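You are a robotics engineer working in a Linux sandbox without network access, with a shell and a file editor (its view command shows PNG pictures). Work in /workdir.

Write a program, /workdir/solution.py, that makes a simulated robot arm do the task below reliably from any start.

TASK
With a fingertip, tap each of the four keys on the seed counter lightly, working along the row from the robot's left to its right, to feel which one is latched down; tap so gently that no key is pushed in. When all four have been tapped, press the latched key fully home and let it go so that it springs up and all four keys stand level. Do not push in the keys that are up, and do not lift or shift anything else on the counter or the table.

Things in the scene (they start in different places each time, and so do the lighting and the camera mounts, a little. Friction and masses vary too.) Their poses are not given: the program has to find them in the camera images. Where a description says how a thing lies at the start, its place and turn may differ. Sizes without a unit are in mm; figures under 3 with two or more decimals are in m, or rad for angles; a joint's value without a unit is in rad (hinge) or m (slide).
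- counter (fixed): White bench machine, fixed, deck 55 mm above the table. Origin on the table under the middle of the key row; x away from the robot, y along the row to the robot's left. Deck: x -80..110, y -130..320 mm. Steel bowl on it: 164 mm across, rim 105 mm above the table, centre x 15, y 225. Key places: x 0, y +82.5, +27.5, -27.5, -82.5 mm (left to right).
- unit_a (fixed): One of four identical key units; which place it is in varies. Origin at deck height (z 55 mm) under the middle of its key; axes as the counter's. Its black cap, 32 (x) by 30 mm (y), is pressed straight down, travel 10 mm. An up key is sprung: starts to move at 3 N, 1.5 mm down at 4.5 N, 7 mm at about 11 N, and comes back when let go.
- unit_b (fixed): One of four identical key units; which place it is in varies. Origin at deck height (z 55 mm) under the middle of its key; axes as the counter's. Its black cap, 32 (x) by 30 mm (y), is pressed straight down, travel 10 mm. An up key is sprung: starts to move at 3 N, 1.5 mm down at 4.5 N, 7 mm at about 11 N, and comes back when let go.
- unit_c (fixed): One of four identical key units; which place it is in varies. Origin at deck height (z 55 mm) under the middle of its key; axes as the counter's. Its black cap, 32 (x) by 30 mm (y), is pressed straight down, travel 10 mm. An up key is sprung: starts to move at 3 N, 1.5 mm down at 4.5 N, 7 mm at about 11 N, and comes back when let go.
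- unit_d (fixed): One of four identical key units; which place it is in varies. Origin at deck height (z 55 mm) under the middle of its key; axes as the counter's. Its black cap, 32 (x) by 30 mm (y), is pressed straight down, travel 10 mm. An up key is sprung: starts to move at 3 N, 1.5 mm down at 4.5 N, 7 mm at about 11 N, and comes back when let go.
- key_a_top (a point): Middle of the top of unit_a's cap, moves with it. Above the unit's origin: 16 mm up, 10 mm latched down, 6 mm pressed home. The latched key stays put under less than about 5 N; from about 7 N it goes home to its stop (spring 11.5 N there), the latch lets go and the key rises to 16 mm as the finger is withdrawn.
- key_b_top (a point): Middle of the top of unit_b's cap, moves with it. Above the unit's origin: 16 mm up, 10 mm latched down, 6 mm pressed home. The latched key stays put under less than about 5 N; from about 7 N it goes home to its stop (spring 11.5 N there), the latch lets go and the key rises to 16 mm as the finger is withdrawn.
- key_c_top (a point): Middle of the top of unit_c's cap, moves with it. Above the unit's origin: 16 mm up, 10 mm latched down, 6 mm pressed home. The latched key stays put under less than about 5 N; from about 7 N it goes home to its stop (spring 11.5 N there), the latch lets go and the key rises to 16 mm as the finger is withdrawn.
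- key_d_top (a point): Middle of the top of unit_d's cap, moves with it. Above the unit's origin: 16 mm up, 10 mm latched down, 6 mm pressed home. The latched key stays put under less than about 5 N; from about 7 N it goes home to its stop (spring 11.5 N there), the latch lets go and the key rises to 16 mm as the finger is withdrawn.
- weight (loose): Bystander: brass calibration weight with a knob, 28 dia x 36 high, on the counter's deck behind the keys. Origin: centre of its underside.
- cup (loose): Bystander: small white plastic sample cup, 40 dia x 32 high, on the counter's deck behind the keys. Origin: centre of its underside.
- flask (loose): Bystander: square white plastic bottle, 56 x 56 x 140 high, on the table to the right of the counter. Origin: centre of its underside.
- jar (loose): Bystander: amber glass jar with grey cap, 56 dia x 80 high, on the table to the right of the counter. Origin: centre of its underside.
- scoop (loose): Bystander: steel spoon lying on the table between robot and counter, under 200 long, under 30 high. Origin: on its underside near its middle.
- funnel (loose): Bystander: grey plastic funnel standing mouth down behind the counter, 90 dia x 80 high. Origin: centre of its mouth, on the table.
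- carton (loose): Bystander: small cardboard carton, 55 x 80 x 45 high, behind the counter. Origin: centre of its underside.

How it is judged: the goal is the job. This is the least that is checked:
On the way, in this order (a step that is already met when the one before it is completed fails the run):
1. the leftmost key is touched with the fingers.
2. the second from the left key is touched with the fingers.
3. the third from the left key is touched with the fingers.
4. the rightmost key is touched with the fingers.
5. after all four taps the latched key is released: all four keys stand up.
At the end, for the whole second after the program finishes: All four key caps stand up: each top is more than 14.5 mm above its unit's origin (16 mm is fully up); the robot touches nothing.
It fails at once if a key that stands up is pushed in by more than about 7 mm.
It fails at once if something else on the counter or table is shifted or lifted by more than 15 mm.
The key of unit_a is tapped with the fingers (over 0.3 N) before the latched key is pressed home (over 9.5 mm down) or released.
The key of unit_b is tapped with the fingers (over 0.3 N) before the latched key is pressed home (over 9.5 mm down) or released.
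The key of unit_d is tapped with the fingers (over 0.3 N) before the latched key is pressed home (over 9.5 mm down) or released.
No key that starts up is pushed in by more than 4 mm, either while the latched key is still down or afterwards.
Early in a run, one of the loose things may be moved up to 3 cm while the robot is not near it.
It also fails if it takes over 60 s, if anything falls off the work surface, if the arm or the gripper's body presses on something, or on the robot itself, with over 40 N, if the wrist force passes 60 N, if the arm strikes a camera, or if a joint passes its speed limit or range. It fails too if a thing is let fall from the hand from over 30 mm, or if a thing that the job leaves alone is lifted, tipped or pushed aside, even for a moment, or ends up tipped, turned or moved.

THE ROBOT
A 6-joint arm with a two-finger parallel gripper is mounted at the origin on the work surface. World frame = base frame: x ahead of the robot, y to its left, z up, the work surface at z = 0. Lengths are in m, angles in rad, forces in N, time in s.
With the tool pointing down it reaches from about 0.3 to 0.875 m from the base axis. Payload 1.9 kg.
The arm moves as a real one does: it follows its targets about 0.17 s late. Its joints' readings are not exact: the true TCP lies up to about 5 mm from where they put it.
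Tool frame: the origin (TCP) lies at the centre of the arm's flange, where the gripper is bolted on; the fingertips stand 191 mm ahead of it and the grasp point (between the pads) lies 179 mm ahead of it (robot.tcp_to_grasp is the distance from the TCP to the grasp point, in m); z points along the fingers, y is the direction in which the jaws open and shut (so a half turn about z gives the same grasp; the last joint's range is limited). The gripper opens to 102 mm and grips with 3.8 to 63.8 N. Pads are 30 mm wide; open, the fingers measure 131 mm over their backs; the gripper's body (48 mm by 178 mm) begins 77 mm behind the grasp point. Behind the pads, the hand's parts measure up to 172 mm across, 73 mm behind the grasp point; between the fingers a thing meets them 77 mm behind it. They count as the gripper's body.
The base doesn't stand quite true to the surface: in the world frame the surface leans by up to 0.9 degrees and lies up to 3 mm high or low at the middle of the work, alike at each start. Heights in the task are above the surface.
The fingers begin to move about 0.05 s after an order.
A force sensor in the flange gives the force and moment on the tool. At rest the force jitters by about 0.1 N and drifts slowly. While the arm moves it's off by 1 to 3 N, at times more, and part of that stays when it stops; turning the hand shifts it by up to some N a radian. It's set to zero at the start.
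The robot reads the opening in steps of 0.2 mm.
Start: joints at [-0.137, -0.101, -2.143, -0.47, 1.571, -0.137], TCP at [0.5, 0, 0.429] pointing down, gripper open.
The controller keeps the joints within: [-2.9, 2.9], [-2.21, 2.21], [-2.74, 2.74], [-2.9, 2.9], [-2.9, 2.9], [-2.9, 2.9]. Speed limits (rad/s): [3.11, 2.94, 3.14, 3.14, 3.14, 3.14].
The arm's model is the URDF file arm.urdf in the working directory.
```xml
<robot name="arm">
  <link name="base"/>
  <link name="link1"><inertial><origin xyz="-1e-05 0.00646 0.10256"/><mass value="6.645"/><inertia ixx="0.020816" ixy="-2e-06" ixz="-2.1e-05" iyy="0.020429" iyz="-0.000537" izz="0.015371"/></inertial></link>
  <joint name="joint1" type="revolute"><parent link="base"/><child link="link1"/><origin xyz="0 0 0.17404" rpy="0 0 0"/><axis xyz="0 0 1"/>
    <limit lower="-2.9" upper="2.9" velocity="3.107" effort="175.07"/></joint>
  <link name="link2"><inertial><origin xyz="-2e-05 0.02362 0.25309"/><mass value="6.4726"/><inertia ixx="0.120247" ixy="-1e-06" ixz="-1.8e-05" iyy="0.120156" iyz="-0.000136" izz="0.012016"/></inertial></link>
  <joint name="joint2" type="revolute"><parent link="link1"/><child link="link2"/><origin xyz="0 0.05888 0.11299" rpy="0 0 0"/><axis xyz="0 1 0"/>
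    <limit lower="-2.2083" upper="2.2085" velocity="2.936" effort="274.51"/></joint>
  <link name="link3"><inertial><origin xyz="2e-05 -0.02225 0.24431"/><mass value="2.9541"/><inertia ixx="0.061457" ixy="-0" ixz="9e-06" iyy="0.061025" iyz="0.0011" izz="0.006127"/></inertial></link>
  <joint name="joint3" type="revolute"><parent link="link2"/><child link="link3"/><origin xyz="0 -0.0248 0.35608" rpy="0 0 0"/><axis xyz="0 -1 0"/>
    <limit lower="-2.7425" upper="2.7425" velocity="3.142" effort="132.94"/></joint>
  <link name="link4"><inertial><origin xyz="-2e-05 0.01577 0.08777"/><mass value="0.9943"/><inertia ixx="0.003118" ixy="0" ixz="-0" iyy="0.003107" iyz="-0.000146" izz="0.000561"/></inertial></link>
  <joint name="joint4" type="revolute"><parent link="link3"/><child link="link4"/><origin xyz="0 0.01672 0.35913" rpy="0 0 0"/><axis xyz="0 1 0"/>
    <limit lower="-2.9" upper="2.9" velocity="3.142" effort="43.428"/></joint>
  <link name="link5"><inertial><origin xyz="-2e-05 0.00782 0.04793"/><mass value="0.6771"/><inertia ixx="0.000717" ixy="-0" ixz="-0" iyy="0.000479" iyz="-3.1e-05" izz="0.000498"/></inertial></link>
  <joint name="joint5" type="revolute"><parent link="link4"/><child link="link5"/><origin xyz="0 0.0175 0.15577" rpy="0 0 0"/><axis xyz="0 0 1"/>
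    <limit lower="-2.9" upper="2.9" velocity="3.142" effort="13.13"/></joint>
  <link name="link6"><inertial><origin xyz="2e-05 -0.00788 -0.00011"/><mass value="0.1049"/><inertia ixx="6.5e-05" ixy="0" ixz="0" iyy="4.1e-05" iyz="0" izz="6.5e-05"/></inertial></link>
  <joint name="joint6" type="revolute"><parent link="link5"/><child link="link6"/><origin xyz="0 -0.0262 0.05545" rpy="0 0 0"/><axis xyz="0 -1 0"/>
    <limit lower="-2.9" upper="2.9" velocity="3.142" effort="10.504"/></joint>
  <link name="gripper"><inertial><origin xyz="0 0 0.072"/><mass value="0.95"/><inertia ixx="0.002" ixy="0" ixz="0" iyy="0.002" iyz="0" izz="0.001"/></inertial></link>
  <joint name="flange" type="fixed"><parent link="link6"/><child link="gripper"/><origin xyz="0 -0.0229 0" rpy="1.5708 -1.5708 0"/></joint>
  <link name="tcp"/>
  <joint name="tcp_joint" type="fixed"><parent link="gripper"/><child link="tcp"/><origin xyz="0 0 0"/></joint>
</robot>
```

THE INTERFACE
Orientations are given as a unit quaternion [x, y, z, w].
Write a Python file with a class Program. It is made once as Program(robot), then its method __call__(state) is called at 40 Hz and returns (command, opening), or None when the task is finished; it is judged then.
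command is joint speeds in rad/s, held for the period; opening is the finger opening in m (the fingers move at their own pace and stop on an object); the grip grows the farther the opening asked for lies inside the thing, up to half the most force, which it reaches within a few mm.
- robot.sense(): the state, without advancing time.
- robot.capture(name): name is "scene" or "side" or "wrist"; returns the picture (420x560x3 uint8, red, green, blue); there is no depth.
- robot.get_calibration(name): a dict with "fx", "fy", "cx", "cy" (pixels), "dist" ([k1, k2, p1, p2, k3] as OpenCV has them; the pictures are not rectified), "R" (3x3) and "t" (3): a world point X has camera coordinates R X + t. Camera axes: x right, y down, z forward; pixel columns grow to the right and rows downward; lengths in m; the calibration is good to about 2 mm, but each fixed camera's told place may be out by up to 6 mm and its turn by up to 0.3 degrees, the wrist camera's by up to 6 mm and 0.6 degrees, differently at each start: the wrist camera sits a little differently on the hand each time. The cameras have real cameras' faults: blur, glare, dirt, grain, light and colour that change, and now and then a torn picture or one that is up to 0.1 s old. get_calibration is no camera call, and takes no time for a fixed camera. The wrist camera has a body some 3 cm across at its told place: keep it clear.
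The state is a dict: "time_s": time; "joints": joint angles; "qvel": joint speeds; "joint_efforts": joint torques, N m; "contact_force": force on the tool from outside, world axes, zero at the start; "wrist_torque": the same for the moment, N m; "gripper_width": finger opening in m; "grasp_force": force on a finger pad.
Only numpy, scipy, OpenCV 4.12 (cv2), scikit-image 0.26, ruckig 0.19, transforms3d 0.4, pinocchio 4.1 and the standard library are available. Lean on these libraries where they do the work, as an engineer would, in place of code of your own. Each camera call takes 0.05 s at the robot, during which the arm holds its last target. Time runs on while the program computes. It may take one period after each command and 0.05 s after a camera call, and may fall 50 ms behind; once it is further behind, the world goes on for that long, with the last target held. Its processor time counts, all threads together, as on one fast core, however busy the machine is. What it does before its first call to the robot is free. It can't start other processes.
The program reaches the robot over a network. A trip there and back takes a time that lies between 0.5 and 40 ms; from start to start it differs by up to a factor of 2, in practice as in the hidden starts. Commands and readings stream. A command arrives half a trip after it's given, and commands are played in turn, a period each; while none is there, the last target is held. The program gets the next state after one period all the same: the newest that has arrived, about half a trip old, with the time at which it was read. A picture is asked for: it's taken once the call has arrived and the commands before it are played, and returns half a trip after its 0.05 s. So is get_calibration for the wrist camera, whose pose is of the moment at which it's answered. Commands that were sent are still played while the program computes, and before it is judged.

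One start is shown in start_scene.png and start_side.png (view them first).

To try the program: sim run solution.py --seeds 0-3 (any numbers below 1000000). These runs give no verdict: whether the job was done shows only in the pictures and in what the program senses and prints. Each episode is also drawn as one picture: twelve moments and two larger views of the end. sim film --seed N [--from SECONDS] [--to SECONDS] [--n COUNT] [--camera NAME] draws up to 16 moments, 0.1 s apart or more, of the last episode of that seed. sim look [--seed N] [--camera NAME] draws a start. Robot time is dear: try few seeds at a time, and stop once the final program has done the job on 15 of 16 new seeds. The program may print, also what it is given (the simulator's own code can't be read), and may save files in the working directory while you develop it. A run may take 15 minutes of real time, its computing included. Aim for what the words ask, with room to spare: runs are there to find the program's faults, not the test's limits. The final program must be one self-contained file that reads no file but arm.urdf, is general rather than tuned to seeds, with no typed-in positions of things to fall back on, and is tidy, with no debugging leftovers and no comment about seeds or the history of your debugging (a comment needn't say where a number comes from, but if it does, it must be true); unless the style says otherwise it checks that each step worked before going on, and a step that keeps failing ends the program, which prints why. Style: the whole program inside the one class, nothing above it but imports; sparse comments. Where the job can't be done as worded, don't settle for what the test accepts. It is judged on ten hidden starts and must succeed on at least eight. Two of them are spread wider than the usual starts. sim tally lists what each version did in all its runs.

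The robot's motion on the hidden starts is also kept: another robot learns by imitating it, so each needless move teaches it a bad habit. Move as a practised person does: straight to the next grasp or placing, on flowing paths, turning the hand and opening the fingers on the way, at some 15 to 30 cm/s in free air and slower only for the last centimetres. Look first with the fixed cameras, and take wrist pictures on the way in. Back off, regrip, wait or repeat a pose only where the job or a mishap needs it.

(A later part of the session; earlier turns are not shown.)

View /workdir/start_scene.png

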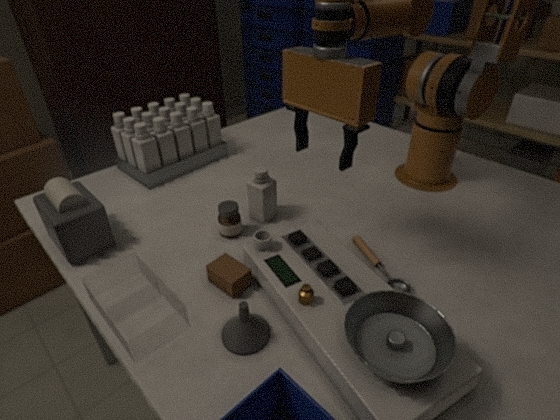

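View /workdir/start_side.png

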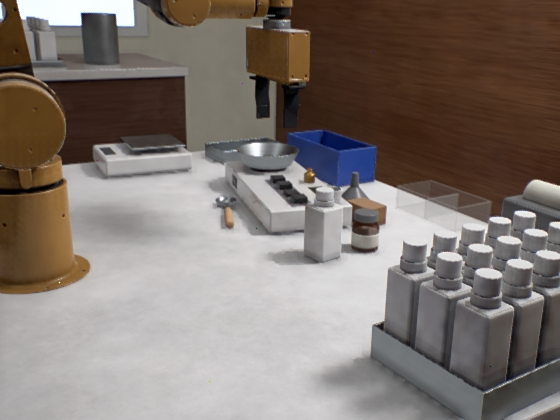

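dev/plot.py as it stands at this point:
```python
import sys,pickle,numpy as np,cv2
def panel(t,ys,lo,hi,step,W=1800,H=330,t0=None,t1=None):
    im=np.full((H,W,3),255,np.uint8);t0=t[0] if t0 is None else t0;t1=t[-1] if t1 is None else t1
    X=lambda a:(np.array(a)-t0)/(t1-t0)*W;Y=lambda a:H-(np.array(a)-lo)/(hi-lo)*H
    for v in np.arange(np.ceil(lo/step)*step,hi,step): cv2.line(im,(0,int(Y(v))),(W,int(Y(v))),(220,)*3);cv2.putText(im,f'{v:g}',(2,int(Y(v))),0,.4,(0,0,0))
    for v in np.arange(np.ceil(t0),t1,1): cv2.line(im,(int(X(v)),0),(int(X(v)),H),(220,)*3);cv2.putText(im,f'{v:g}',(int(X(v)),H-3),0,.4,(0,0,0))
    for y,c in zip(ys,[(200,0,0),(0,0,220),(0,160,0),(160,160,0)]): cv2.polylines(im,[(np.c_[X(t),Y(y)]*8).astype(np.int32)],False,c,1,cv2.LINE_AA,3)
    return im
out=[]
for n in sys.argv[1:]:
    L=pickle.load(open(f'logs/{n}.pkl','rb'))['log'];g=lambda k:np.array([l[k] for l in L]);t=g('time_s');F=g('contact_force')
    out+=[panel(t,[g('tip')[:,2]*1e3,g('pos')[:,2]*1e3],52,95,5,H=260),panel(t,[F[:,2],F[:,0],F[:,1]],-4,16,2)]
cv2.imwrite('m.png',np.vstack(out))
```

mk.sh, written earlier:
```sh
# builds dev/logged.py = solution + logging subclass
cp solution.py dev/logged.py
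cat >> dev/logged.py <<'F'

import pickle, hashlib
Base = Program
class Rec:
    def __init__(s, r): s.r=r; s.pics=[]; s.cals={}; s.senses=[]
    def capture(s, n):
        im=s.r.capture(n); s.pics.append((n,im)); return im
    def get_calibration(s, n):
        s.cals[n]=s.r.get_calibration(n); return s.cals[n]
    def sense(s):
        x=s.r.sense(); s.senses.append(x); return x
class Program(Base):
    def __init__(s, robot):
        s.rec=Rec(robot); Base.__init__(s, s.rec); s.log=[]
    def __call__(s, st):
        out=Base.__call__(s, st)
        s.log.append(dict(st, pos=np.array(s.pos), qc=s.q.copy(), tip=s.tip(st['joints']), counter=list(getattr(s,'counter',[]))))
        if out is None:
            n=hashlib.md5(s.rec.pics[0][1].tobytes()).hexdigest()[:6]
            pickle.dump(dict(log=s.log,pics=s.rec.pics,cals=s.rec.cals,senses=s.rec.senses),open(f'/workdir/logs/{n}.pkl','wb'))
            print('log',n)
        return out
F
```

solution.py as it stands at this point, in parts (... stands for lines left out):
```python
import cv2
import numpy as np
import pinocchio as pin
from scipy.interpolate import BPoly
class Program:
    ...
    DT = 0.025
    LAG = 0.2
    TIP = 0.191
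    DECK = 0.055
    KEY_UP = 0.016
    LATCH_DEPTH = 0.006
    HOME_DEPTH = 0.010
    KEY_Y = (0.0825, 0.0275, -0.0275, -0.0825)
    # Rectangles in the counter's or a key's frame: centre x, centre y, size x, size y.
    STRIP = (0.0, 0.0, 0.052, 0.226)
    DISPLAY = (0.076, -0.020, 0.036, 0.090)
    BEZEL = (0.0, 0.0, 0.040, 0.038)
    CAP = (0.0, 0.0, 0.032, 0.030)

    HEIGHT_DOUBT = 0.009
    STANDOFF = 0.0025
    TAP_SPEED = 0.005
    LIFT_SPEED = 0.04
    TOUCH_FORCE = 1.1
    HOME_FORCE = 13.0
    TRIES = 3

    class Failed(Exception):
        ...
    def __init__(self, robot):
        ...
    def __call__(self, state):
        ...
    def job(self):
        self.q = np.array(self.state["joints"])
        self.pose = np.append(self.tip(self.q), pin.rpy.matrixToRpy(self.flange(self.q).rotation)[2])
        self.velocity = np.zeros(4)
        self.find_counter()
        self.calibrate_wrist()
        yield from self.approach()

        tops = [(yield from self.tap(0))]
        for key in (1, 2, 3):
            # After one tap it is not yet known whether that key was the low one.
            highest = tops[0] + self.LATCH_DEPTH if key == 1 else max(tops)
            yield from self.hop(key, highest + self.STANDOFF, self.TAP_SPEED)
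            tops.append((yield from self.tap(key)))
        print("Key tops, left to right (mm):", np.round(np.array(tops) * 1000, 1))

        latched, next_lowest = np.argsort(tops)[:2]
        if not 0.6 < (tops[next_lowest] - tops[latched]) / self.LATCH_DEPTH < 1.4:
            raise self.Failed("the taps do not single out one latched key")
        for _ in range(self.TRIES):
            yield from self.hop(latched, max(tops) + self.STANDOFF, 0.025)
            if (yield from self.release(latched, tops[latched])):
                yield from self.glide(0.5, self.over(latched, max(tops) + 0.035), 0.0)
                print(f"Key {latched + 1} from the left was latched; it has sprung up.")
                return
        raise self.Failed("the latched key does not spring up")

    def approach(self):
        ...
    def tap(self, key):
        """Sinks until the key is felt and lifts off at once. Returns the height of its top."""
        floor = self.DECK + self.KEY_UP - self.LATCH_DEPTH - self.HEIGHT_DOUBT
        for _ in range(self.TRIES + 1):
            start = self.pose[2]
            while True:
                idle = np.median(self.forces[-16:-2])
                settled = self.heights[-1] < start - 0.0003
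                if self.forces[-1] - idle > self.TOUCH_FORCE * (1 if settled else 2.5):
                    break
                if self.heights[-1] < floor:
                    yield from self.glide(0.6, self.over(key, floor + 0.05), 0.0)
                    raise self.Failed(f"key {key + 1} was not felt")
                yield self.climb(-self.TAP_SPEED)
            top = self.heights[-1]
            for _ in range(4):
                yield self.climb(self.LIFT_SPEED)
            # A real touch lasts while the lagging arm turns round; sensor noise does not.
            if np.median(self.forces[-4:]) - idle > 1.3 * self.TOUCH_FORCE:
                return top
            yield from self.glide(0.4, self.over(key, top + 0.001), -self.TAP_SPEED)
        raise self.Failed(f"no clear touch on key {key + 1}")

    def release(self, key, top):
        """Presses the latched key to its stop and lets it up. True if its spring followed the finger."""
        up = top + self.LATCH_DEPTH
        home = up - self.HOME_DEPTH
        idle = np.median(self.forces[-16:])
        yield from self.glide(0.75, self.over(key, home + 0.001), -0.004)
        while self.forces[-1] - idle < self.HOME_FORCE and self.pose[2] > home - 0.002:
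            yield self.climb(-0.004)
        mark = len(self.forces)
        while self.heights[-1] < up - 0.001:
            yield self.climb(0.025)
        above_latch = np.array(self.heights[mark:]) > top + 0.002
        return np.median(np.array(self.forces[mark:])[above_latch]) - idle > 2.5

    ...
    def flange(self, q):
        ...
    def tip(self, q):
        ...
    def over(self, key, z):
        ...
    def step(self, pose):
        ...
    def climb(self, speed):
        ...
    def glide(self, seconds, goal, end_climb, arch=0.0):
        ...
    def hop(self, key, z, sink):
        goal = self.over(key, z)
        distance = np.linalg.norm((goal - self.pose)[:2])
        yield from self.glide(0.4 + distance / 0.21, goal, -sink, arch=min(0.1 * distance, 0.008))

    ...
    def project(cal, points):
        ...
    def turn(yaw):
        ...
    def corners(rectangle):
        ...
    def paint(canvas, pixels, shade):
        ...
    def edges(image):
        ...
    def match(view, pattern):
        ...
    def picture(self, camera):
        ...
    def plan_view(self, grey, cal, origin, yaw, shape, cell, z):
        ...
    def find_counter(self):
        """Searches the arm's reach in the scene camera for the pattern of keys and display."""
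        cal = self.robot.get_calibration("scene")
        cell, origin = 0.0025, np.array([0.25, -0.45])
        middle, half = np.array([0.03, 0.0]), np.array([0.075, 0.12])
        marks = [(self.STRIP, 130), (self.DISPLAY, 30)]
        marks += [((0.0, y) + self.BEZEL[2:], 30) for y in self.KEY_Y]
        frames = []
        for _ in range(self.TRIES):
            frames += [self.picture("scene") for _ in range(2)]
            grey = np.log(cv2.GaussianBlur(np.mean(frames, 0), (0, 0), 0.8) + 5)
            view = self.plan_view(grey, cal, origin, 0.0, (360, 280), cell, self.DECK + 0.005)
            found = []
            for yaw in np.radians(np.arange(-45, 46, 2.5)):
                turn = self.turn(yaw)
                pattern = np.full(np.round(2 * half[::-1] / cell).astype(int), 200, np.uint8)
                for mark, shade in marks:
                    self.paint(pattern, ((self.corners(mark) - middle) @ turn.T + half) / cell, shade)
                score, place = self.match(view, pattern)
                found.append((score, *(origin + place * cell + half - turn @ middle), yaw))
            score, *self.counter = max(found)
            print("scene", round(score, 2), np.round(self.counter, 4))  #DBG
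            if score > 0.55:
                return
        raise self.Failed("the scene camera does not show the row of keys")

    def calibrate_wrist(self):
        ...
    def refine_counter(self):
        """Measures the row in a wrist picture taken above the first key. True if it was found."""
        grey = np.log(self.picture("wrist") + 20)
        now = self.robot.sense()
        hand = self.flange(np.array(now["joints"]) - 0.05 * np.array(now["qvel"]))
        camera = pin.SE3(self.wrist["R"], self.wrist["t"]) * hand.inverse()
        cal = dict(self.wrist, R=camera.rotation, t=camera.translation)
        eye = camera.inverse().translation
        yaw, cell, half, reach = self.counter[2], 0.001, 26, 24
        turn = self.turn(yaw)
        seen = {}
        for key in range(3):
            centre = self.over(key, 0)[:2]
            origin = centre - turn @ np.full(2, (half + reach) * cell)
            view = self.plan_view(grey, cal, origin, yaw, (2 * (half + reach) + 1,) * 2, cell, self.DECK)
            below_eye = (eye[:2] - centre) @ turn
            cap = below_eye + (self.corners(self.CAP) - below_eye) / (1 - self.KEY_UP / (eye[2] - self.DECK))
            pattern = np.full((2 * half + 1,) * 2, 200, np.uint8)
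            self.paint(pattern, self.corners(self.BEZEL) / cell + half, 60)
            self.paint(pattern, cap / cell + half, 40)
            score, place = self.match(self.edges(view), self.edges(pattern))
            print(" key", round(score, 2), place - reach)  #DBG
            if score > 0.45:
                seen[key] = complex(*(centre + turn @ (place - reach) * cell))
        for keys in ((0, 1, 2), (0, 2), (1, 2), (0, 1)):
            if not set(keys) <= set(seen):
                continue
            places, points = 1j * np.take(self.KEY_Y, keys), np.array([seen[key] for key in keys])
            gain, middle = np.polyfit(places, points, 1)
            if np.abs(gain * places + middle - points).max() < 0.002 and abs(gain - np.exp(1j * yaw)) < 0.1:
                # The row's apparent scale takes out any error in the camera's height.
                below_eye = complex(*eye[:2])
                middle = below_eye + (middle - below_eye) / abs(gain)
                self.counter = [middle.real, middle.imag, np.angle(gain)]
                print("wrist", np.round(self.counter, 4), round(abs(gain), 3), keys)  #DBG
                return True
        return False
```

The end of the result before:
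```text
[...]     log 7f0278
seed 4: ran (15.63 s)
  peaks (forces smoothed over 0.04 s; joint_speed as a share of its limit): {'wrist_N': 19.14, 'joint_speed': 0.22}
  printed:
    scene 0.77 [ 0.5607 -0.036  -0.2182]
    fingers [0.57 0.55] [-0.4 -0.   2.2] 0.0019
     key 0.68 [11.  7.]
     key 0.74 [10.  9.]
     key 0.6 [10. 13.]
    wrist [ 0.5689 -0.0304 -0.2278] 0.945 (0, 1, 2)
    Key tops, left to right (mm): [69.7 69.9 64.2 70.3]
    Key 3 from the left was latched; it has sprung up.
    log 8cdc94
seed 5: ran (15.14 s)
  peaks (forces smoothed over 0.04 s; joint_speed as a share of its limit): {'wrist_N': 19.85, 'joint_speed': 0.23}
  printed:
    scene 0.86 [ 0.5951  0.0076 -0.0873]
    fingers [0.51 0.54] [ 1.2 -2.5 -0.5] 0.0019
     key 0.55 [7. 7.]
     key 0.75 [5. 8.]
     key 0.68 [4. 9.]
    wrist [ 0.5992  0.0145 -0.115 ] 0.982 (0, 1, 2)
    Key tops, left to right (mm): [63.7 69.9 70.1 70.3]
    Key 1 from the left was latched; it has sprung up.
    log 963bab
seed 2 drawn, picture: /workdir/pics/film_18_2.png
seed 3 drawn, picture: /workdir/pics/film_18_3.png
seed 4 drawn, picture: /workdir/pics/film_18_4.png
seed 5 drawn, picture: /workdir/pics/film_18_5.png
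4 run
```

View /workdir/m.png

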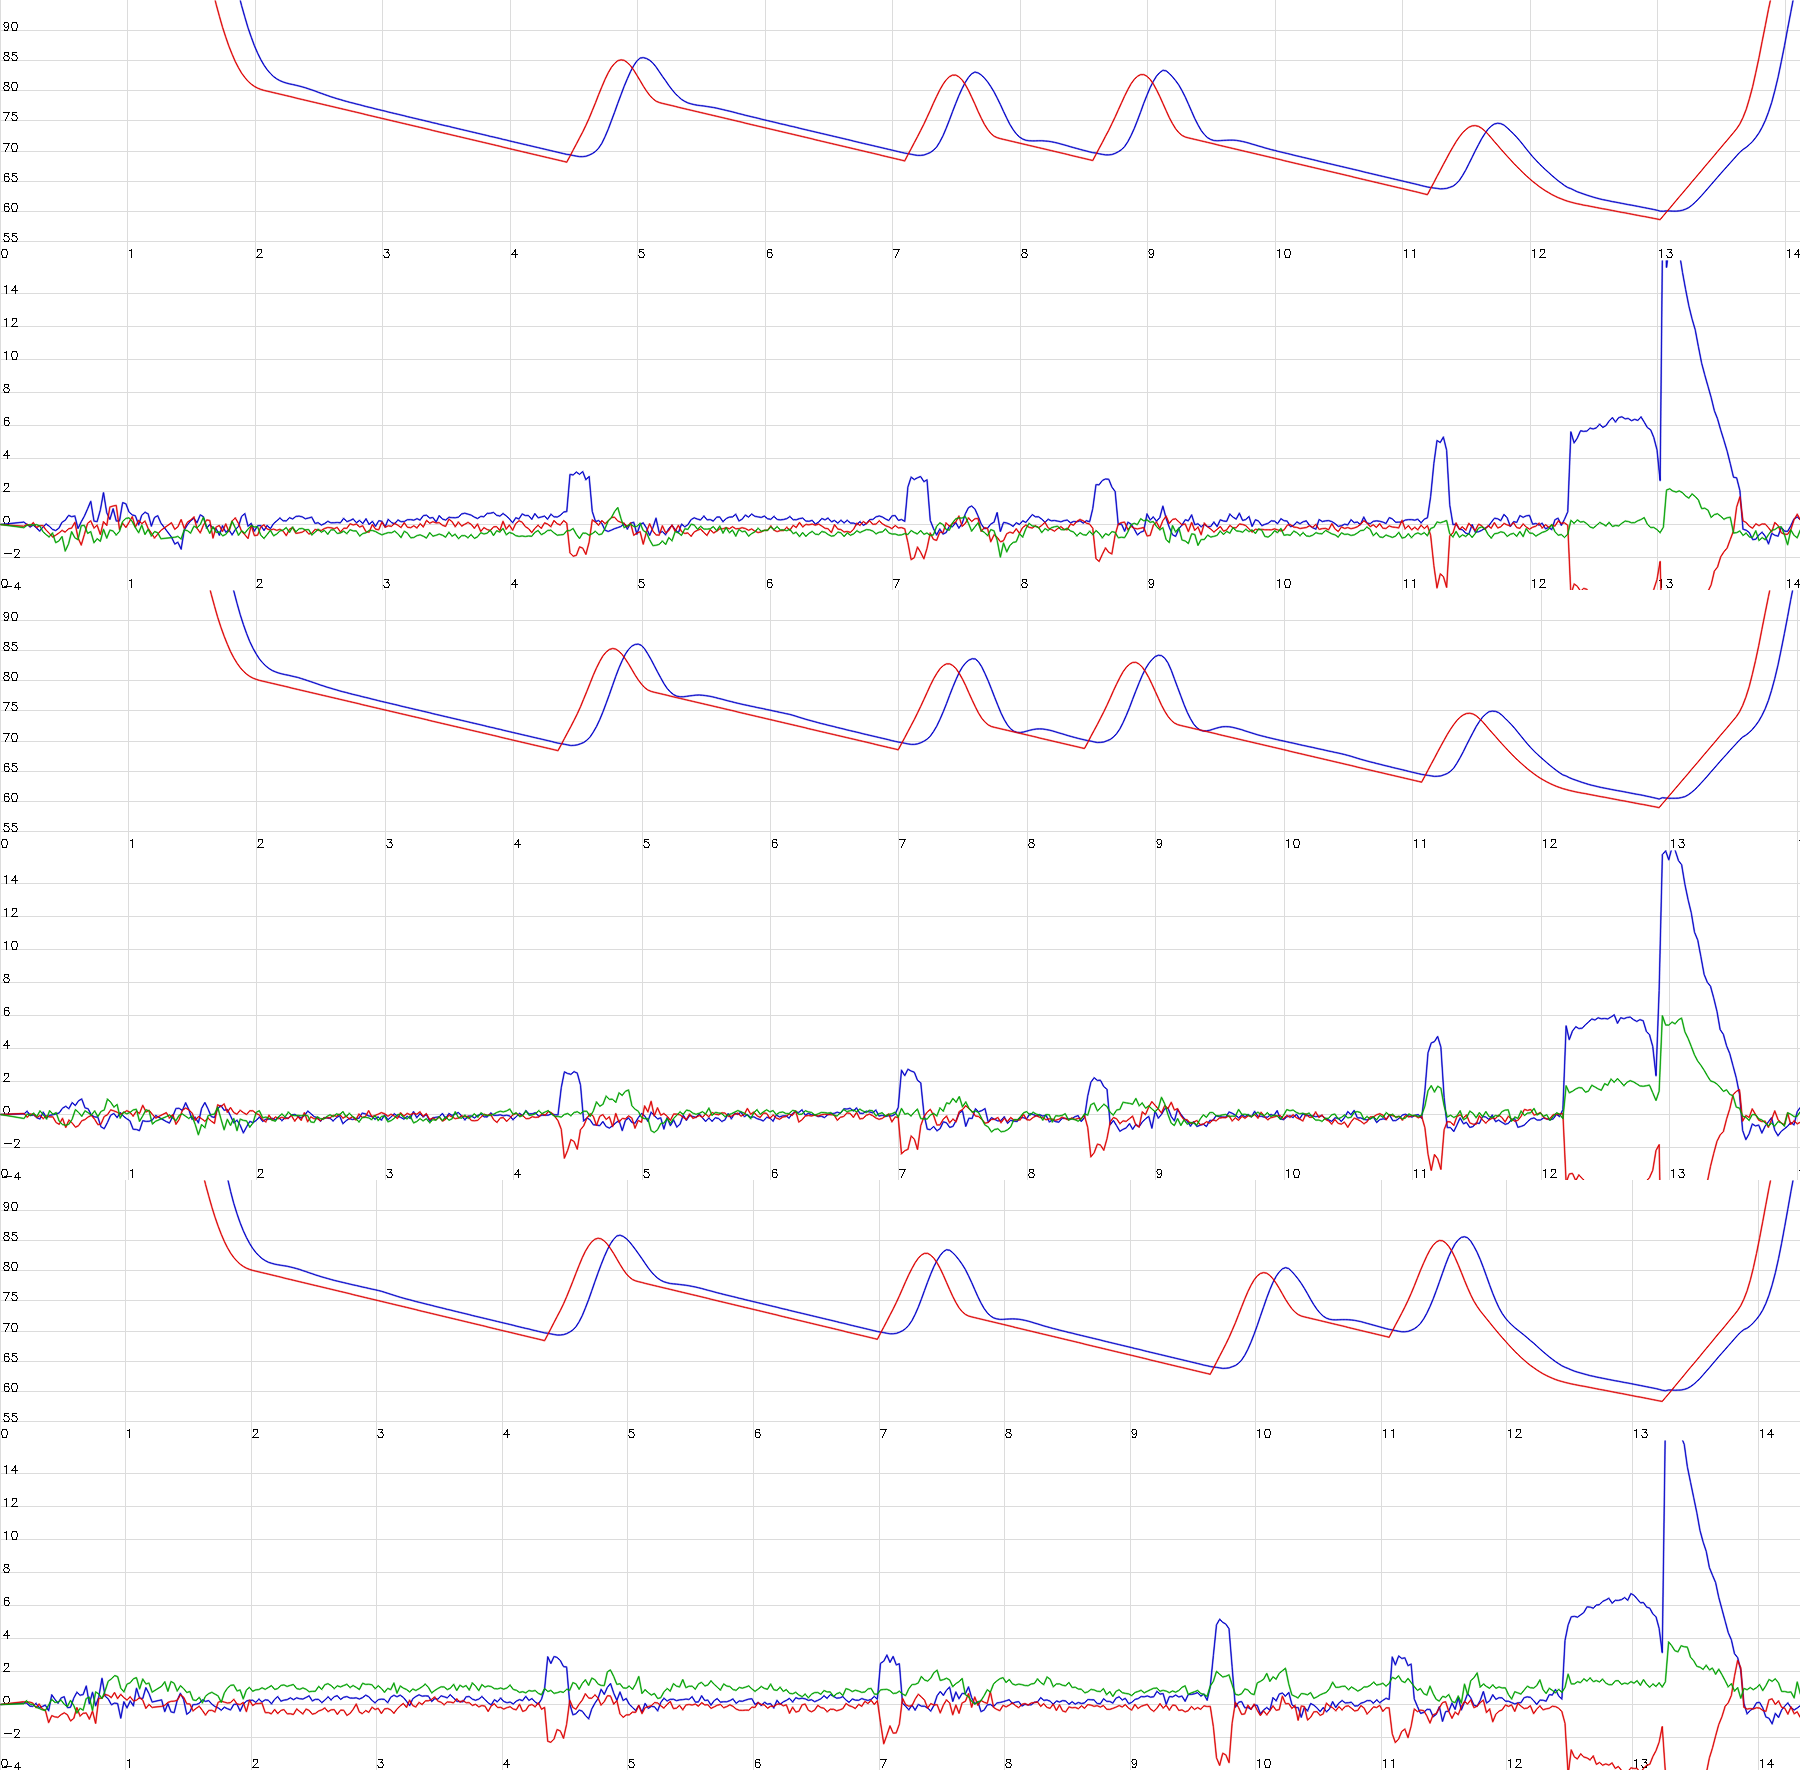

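```bash
cd /workdir; python3 -c "
import pickle,numpy as np,cv2
N=['c090eb','7f0278','8cdc94','963bab']
D=[pickle.load(open(f'logs/{n}.pkl','rb')) for n in N]
a=np.hstack([d['pics'][-1][1][...,::-1] for d in D])
b=np.hstack([cv2.resize(cv2.imread(f'pics/film_18_{s}.png')[675:,:600],(560,420)) for s in (2,3,4,5)])
cv2.imwrite('m.png',np.vstack([a,b]))
d=D[0];print(d['senses'][0]['time_s'])
L=d['log']
for a,b in zip(L[:70],L[1:]): print(round(a['time_s'],3),np.round(a['pos']*1e3,1),np.round(a['tip']*1e3,1),np.round(np.linalg.norm(b['tip']-a['tip'])/(b['time_s']-a['time_s']),3))
"
```

View /workdir/m.png

```text
1.3167
0.0 [ 4.998e+02  1.000e-01  2.380e+02 -0.000e+00] [499.8   0.  238. ] 0.0
0.183 [ 4.999e+02  2.000e-01  2.380e+02 -3.000e-01] [499.8   0.  238. ] 0.0
0.208 [500.1   0.6 237.9  -0.9] [499.8   0.  238. ] 0.0
0.233 [500.6   1.3 237.7  -2. ] [499.8   0.  238. ] 0.0
0.258 [501.2   2.3 237.4  -3.8] [499.8   0.  238. ] 0.0
0.283 [502.1   3.8 237.   -6.2] [499.8   0.  238. ] 0.003
0.308 [503.3   5.8 236.5  -9.4] [499.9   0.  238.1] 0.007
0.333 [504.8   8.2 235.8 -13.3] [5.000e+02 1.000e-01 2.382e+02] 0.014
0.358 [506.5  11.1 235.  -18.1] [5.003e+02 4.000e-01 2.382e+02] 0.025
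0.383 [508.6  14.4 234.  -23.6] [500.7   0.8 238.3] 0.038
0.408 [510.9  18.2 232.9 -29.8] [501.3   1.6 238.2] 0.055
0.433 [513.4  22.4 231.6 -36.6] [502.1   2.7 238.1] 0.074
0.458 [516.2  26.9 230.1 -44.1] [503.1   4.2 237.9] 0.094
0.483 [519.2  31.8 228.4 -52.1] [504.5   6.1 237.6] 0.114
0.508 [522.3  36.9 226.6 -60.5] [506.    8.4 237. ] 0.134
0.533 [525.6  42.3 224.7 -69.2] [507.8  11.2 236.3] 0.154
0.558 [528.9  47.7 222.5 -78.2] [509.8  14.3 235.4] 0.173
0.583 [532.3  53.2 220.3 -87.3] [512.   17.9 234.3] 0.191
0.608 [535.7  58.8 217.9 -96.3] [514.5  21.8 233.1] 0.209
0.633 [ 539.    64.2  215.4 -105.3] [517.1  26.1 231.7] 0.224
0.658 [ 542.3   69.6  212.7 -114. ] [519.9  30.6 230.1] 0.237
0.683 [ 545.4   74.7  210.  -122.4] [522.9  35.5 228.3] 0.249
0.708 [ 548.4   79.6  207.2 -130.4] [525.9  40.5 226.4] 0.257
0.733 [ 551.1   84.1  204.2 -137.9] [529.1  45.7 224.3] 0.263
0.758 [ 553.7   88.3  201.2 -144.8] [532.2  51.  222. ] 0.266
0.783 [ 556.    92.1  198.2 -151. ] [535.4  56.3 219.6] 0.267
0.808 [ 558.1   95.4  195.  -156.5] [538.5  61.6 217. ] 0.264
0.833 [ 559.8   98.3  191.9 -161.2] [541.6  66.8 214.2] 0.26
0.858 [ 561.3  100.7  188.7 -165.2] [544.5  71.9 211.4] 0.252
0.883 [ 562.5  102.7  185.5 -168.3] [547.3  76.7 208.4] 0.243
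0.908 [ 563.4  104.2  182.2 -170.8] [549.9  81.2 205.3] 0.232
0.933 [ 564.   105.2  179.  -172.5] [552.3  85.5 202.2] 0.219
0.958 [ 564.5  105.9  175.8 -173.6] [554.5  89.3 199. ] 0.205
0.983 [ 564.7  106.3  172.5 -174.3] [556.4  92.8 195.7] 0.192
1.008 [ 564.8  106.4  169.3 -174.5] [558.1  95.9 192.4] 0.178
1.033 [ 564.8  106.5  166.  -174.5] [559.6  98.5 189.1] 0.165
1.058 [ 564.8  106.5  162.8 -174.5] [560.8 100.7 185.8] 0.154
1.083 [ 564.8  106.5  159.5 -174.5] [561.8 102.4 182.5] 0.142
1.108 [ 564.8  106.5  156.2 -174.5] [562.7 103.8 179.4] 0.13
1.133 [ 564.8  106.5  153.  -174.5] [563.5 104.8 176.4] 0.124
1.158 [ 564.8  106.5  149.8 -174.5] [564.2 105.6 173.5] 0.123
1.183 [ 564.8  106.5  146.5 -174.5] [564.7 106.1 170.5] 0.123
1.208 [ 564.8  106.5  143.2 -174.5] [565.1 106.4 167.5] 0.124
1.233 [ 564.8  106.5  140.  -174.5] [565.3 106.6 164.4] 0.125
1.258 [ 564.8  106.5  136.8 -174.5] [565.5 106.7 161.3] 0.126
1.342 [ 564.8  106.4  133.5 -174.7] [565.6 106.8 150.7] 0.12
1.367 [ 564.8  106.4  130.3 -174.9] [565.4 106.8 147.8] 0.105
1.392 [ 564.8  106.3  127.1 -175.4] [565.1 106.8 145.2] 0.088
1.417 [ 564.8  106.1  123.9 -176.2] [565.1 106.8 143. ] 0.077
1.442 [ 564.9  105.9  120.8 -177.3] [565.3 106.8 141. ] 0.075
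1.467 [ 564.9  105.6  117.7 -178.7] [565.5 106.8 139.2] 0.081
1.492 [ 565.   105.3  114.7 -180.4] [565.8 106.8 137.2] 0.09
1.517 [ 565.   104.9  111.8 -182.5] [566.1 106.8 134.9] 0.1
1.542 [ 565.1  104.4  109.  -184.8] [566.2 106.8 132.4] 0.11
1.567 [ 565.2  103.9  106.3 -187.4] [566.3 106.8 129.7] 0.117
1.592 [ 565.2  103.3  103.6 -190.2] [566.3 106.8 126.7] 0.123
1.617 [ 565.3  102.7  101.1 -193.3] [566.2 106.8 123.7] 0.125
1.642 [ 565.4  102.1   98.7 -196.5] [566.1 106.6 120.6] 0.125
1.667 [ 565.5  101.4   96.5 -199.7] [566.  106.4 117.5] 0.123
1.692 [ 565.6  100.8   94.4 -203.1] [566.  106.1 114.4] 0.12
1.717 [ 565.7  100.1   92.4 -206.4] [565.9 105.7 111.4] 0.116
1.742 [ 565.8   99.5   90.6 -209.7] [565.9 105.2 108.6] 0.111
1.767 [ 565.9   98.8   88.9 -212.9] [565.9 104.7 105.8] 0.107
1.792 [ 566.    98.2   87.4 -215.9] [565.9 104.1 103.2] 0.102
1.817 [ 566.1   97.6   86.1 -218.7] [566.  103.5 100.7] 0.098
1.842 [ 566.2   97.1   84.9 -221.3] [566.  102.8  98.4] 0.093
1.867 [ 566.2   96.7   83.9 -223.7] [566.1 102.1  96.2] 0.088
1.892 [ 566.3   96.3   83.  -225.7] [566.1 101.4  94.1] 0.082
1.917 [ 566.3   95.9   82.2 -227.4] [566.1 100.6  92.2] 0.076
1.942 [ 566.4   95.6   81.6 -228.8] [566.2  99.9  90.5] 0.069
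```

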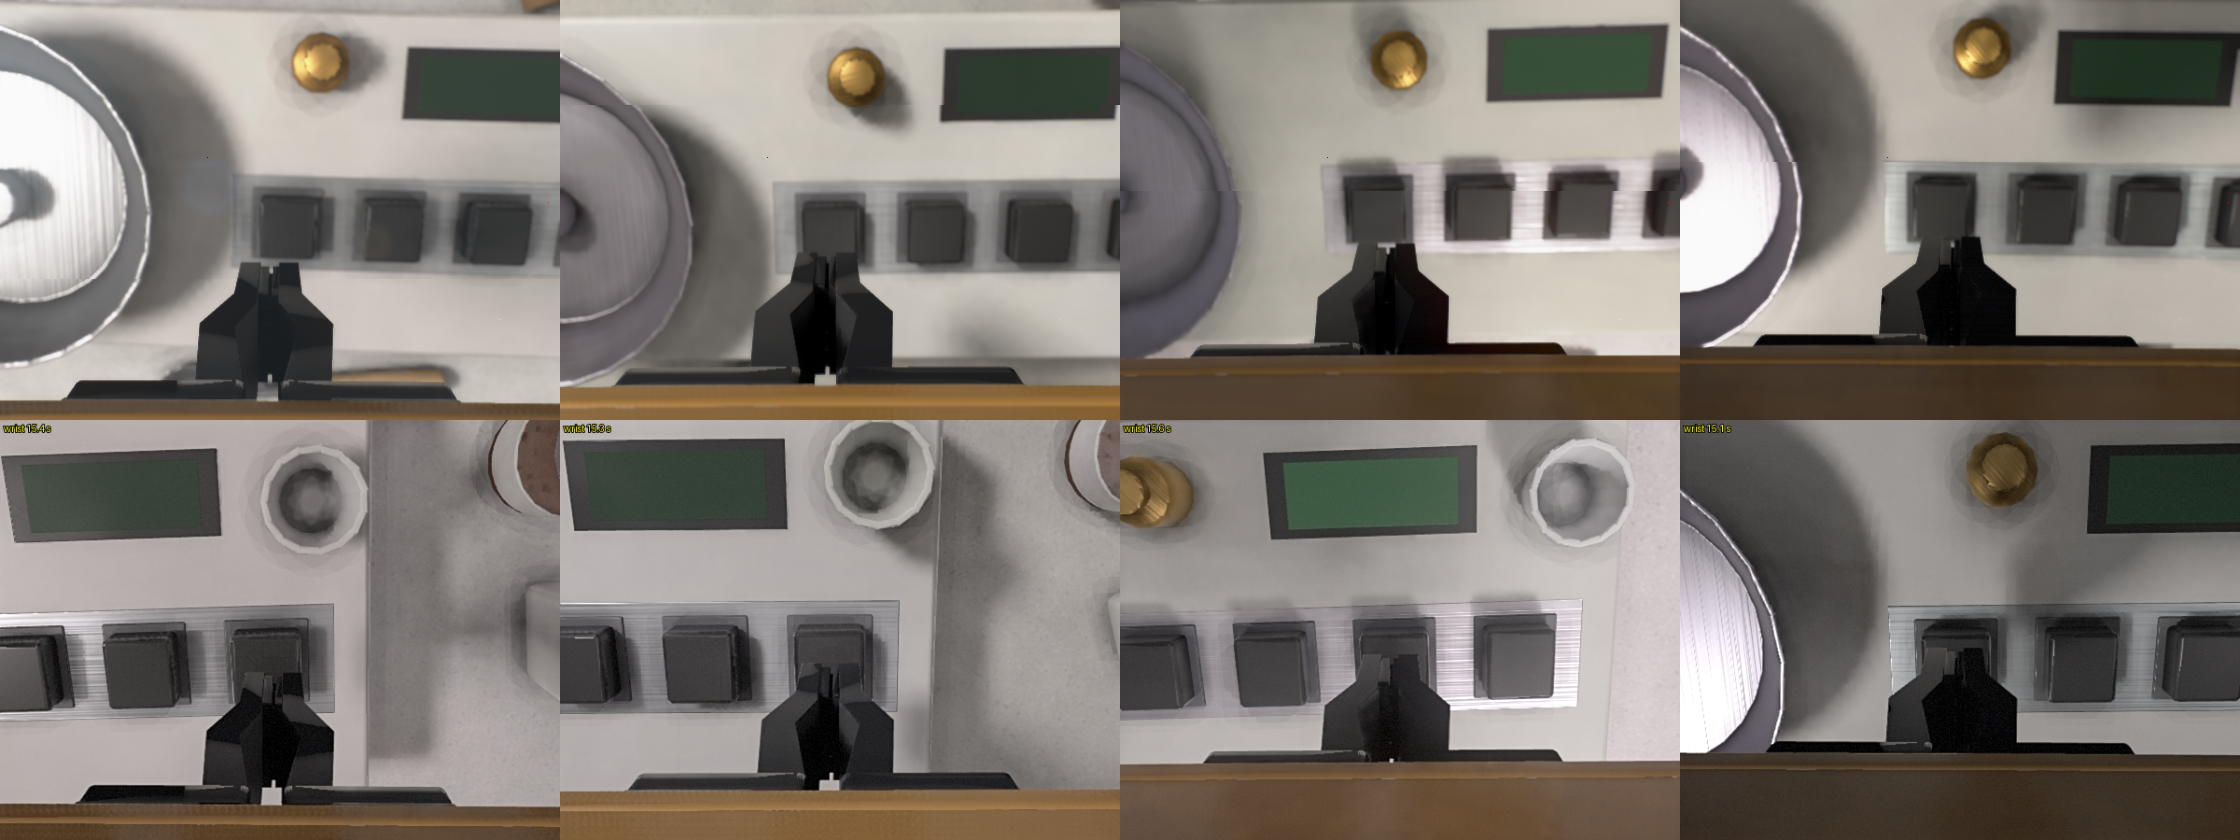

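```bash
cd /workdir; python3 - <<'E'
s=open('solution.py').read()
def rep(a,b):
    global s
    assert s.count(a)==1,a
    s=s.replace(a,b)
rep('''        for _ in range(self.TRIES):
            yield from self.hop(latched, max(tops) + self.STANDOFF, 0.025)
            if (yield from self.release(latched, tops[latched])):
''','''        if latched != 3:
            yield from self.hop(latched, max(tops) + self.STANDOFF, 0.025)
        idle = np.median(self.forces[-24:])
        for _ in range(self.TRIES):
            if (yield from self.release(latched, tops[latched], idle)):
''')
rep("def release(self, key, top):","def release(self, key, top, idle):")
rep("        idle = np.median(self.forces[-16:])\n","")
rep("self.HOME_FORCE and self.pose[2] > home","self.HOME_FORCE and self.heights[-1] > home")
rep("arch=min(0.1 * distance, 0.008)","arch=0.04 * distance")
rep("STANDOFF = 0.0025","STANDOFF = 0.003")
rep("    LAG = 0.2\n","    LAG = 0.2\n    PICTURE_AGE = 0.1\n")
rep("- 0.05 * np.array(now","- self.PICTURE_AGE * np.array(now")
rep('''            if np.abs(gain * places + middle - points).max() < 0.002 and abs(gain - np.exp(1j * yaw)) < 0.1:
''','''            misfit = np.abs(gain * places + middle - points).max()
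            if misfit < 0.002 and abs(abs(gain) - 1) < 0.1 and abs(np.angle(gain) - yaw) < 0.1:
''')
rep("for _ in range(self.TRIES + 1):","for _ in range(self.TRIES):")
open('solution.py','w').write(s)
E
cat > dev/stats.py <<'E'
import sys,pickle,numpy as np
np.set_printoptions(precision=2,suppress=True,linewidth=170)
for n in sys.argv[1:]:
    L=pickle.load(open(f'logs/{n}.pkl','rb'))['log'];g=lambda k:np.array([l[k] for l in L]);F=g('contact_force')[:,2];z=g('tip')[:,2]*1e3;c=g('pos')[:,2]*1e3;v=np.r_[0,np.diff(c)]/.025
    trig=[i for i in range(1,len(v)) if abs(v[i]-40)<.01 and abs(v[i-1]+5)<.3]
    o=[]
    for i in trig:
        idle=np.median(F[i-15:i-1]);j=i-1
        while abs(v[j]+5)<.3:j-=1
        rise=np.array([F[k]-np.median(F[k-15:k-1]) for k in range(j,i-2)]);st=z[j:i-2]<c[j]-.3
        o.append([F[i:i+8].max()-idle,np.median(F[i+1:i+5])-idle,z[i]-z[i:i+10].min(),rise[st].max(),rise[~st].max(),z[j:j+14].min()-z[i]])
    o=np.array(o);print(n,len(trig),'peak',o[:,0],'confirm',o[:,1].min().round(2),'over',o[:,2].max().round(2),'noise',o[:,3].max().round(2),o[:,4].max().round(2),'clear',o[:,5].min().round(1),'zmin',z.min().round(1))
E
sh dev/mk.sh; sim run dev/logged.py --seeds 6-11 | tee out.txt | grep -v drawn; N=$(grep ' log ' out.txt | awk '{print $2}'); python3 dev/stats.py $N;  python3 dev/plot.py $(echo $N | cut -d' ' -f1-3)
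```

View /workdir/m.png

```text
seed 6: ran (15.77 s)
  peaks (forces smoothed over 0.04 s; joint_speed as a share of its limit): {'wrist_N': 19.89, 'joint_speed': 0.17}
  printed:
    scene 0.82 [ 0.55   -0.0537 -0.0436]
    fingers [0.74 0.67] [ 1.2  3.3 -5.7] 0.0
     key 0.61 [-7. -1.]
     key 0.85 [-6. -1.]
     key 0.68 [-6.  0.]
    wrist [ 0.5432 -0.0546 -0.0345] 0.991 (0, 1, 2)
    Key tops, left to right (mm): [69.7 69.9 64.2 70.4]
    Key 3 from the left was latched; it has sprung up.
    log c09b35
seed 7: ran (15.99 s)
  peaks (forces smoothed over 0.04 s; joint_speed as a share of its limit): {'wrist_N': 19.48, 'joint_speed': 0.19}
  printed:
    scene 0.88 [ 0.5803  0.1264 -0.1309]
    fingers [0.58 0.52] [-1.9  3.  -3.1] 0.0019
     key 0.77 [ 7. -2.]
     key 0.81 [ 4. -2.]
     key 0.77 [ 5. -2.]
    wrist [ 0.5848  0.1238 -0.1491] 1.0 (0, 1, 2)
    Key tops, left to right (mm): [69.2 69.4 69.5 63.8]
    Key 4 from the left was latched; it has sprung up.
    log e49cee
seed 8: ran (16.12 s)
  peaks (forces smoothed over 0.04 s; joint_speed as a share of its limit): {'wrist_N': 20.21, 'joint_speed': 0.19}
  printed:
    scene 0.64 [0.4428 0.1486 0.1309]
    fingers [0.43 0.48] [0.1 3.  7.2] 0.017
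    Fingertips unclear in the wrist picture; using the camera's told place.
     key 0.6 [-8.  2.]
     key 0.81 [-13.   0.]
     key 0.78 [-12.  -1.]
    wrist [0.4337 0.1494 0.0955] 1.028 (0, 2)
    Key tops, left to right (mm): [68.2 68.4 68.7 63. ]
    Key 4 from the left was latched; it has sprung up.
    log a5f075
seed 9: ran (15.87 s)
  peaks (forces smoothed over 0.04 s; joint_speed as a share of its limit): {'wrist_N': 20.09, 'joint_speed': 0.14}
  printed:
    scene 0.84 [0.5128 0.0236 0.1309]
    fingers [0.78 0.6 ] [ 2.   2.  -3.1] 0.0019
     key 0.51 [-3. -8.]
     key 0.71 [-1. -5.]
     key 0.67 [ 0. -5.]
    wrist [0.5113 0.0156 0.1589] 0.973 (0, 1, 2)
    Key tops, left to right (mm): [69.1 69.4 63.7 69.9]
    Key 3 from the left was latched; it has sprung up.
    log e868ea
seed 10: ran (15.13 s)
  peaks (forces smoothed over 0.04 s; joint_speed as a share of its limit): {'wrist_N': 20.21, 'joint_speed': 0.27}
  printed:
    scene 0.85 [ 0.598  -0.0623 -0.1745]
    fingers [0.68 0.46] [-4.3  5.   1.6] 0.0019
     key 0.71 [ 6. -5.]
     key 0.83 [ 1. -5.]
     key 0.78 [ 1. -5.]
    wrist [ 0.5986 -0.0674 -0.22  ] 1.001 (0, 1, 2)
    Key tops, left to right (mm): [70.1 70.3 70.5 64.7]
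    Key 4 from the left was latched; it has sprung up.
    log 49ce67
seed 11: ran (15.36 s)
  peaks (forces smoothed over 0.04 s; joint_speed as a share of its limit): {'wrist_N': 19.54, 'joint_speed': 0.19}
  printed:
    scene 0.59 [ 0.4682 -0.0435 -0.2182]
    fingers [0.66 0.41] [ 2.2  1.3 -1.2] 0.0528
    Fingertips unclear in the wrist picture; using the camera's told place.
     key 0.72 [-1.  0.]
     key 0.8 [-6. -1.]
     key 0.74 [-7. -2.]
    wrist [ 0.4636 -0.0424 -0.2717] 1.02 (0, 1, 2)
    Key tops, left to right (mm): [63.4 69.4 69.6 69.8]
    Key 1 from the left was latched; it has sprung up.
    log 38553d
6 run
c09b35 4 peak [2.71 2.71 4.64 2.65] confirm 2.41 over 0.31 noise 0.6 0.58 clear 1.9 zmin 60.3
e49cee 4 peak [2.54 2.69 2.98 4.88] confirm 2.4 over 0.3 noise 0.51 0.79 clear 2.7 zmin 59.9
a5f075 4 peak [2.58 2.71 2.73 4.96] confirm 2.44 over 0.32 noise 0.71 0.5 clear 2.3 zmin 59.0
e868ea 4 peak [2.89 2.4  4.51 2.85] confirm 2.12 over 0.32 noise 0.55 0.52 clear 1.8 zmin 59.7
49ce67 4 peak [2.55 2.48 2.9  4.78] confirm 2.31 over 0.27 noise 0.58 0.56 clear 2.5 zmin 60.8
38553d 4 peak [4.62 2.76 2.73 2.77] confirm 2.52 over 0.33 noise 0.58 0.72 clear 2.4 zmin 59.4
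```

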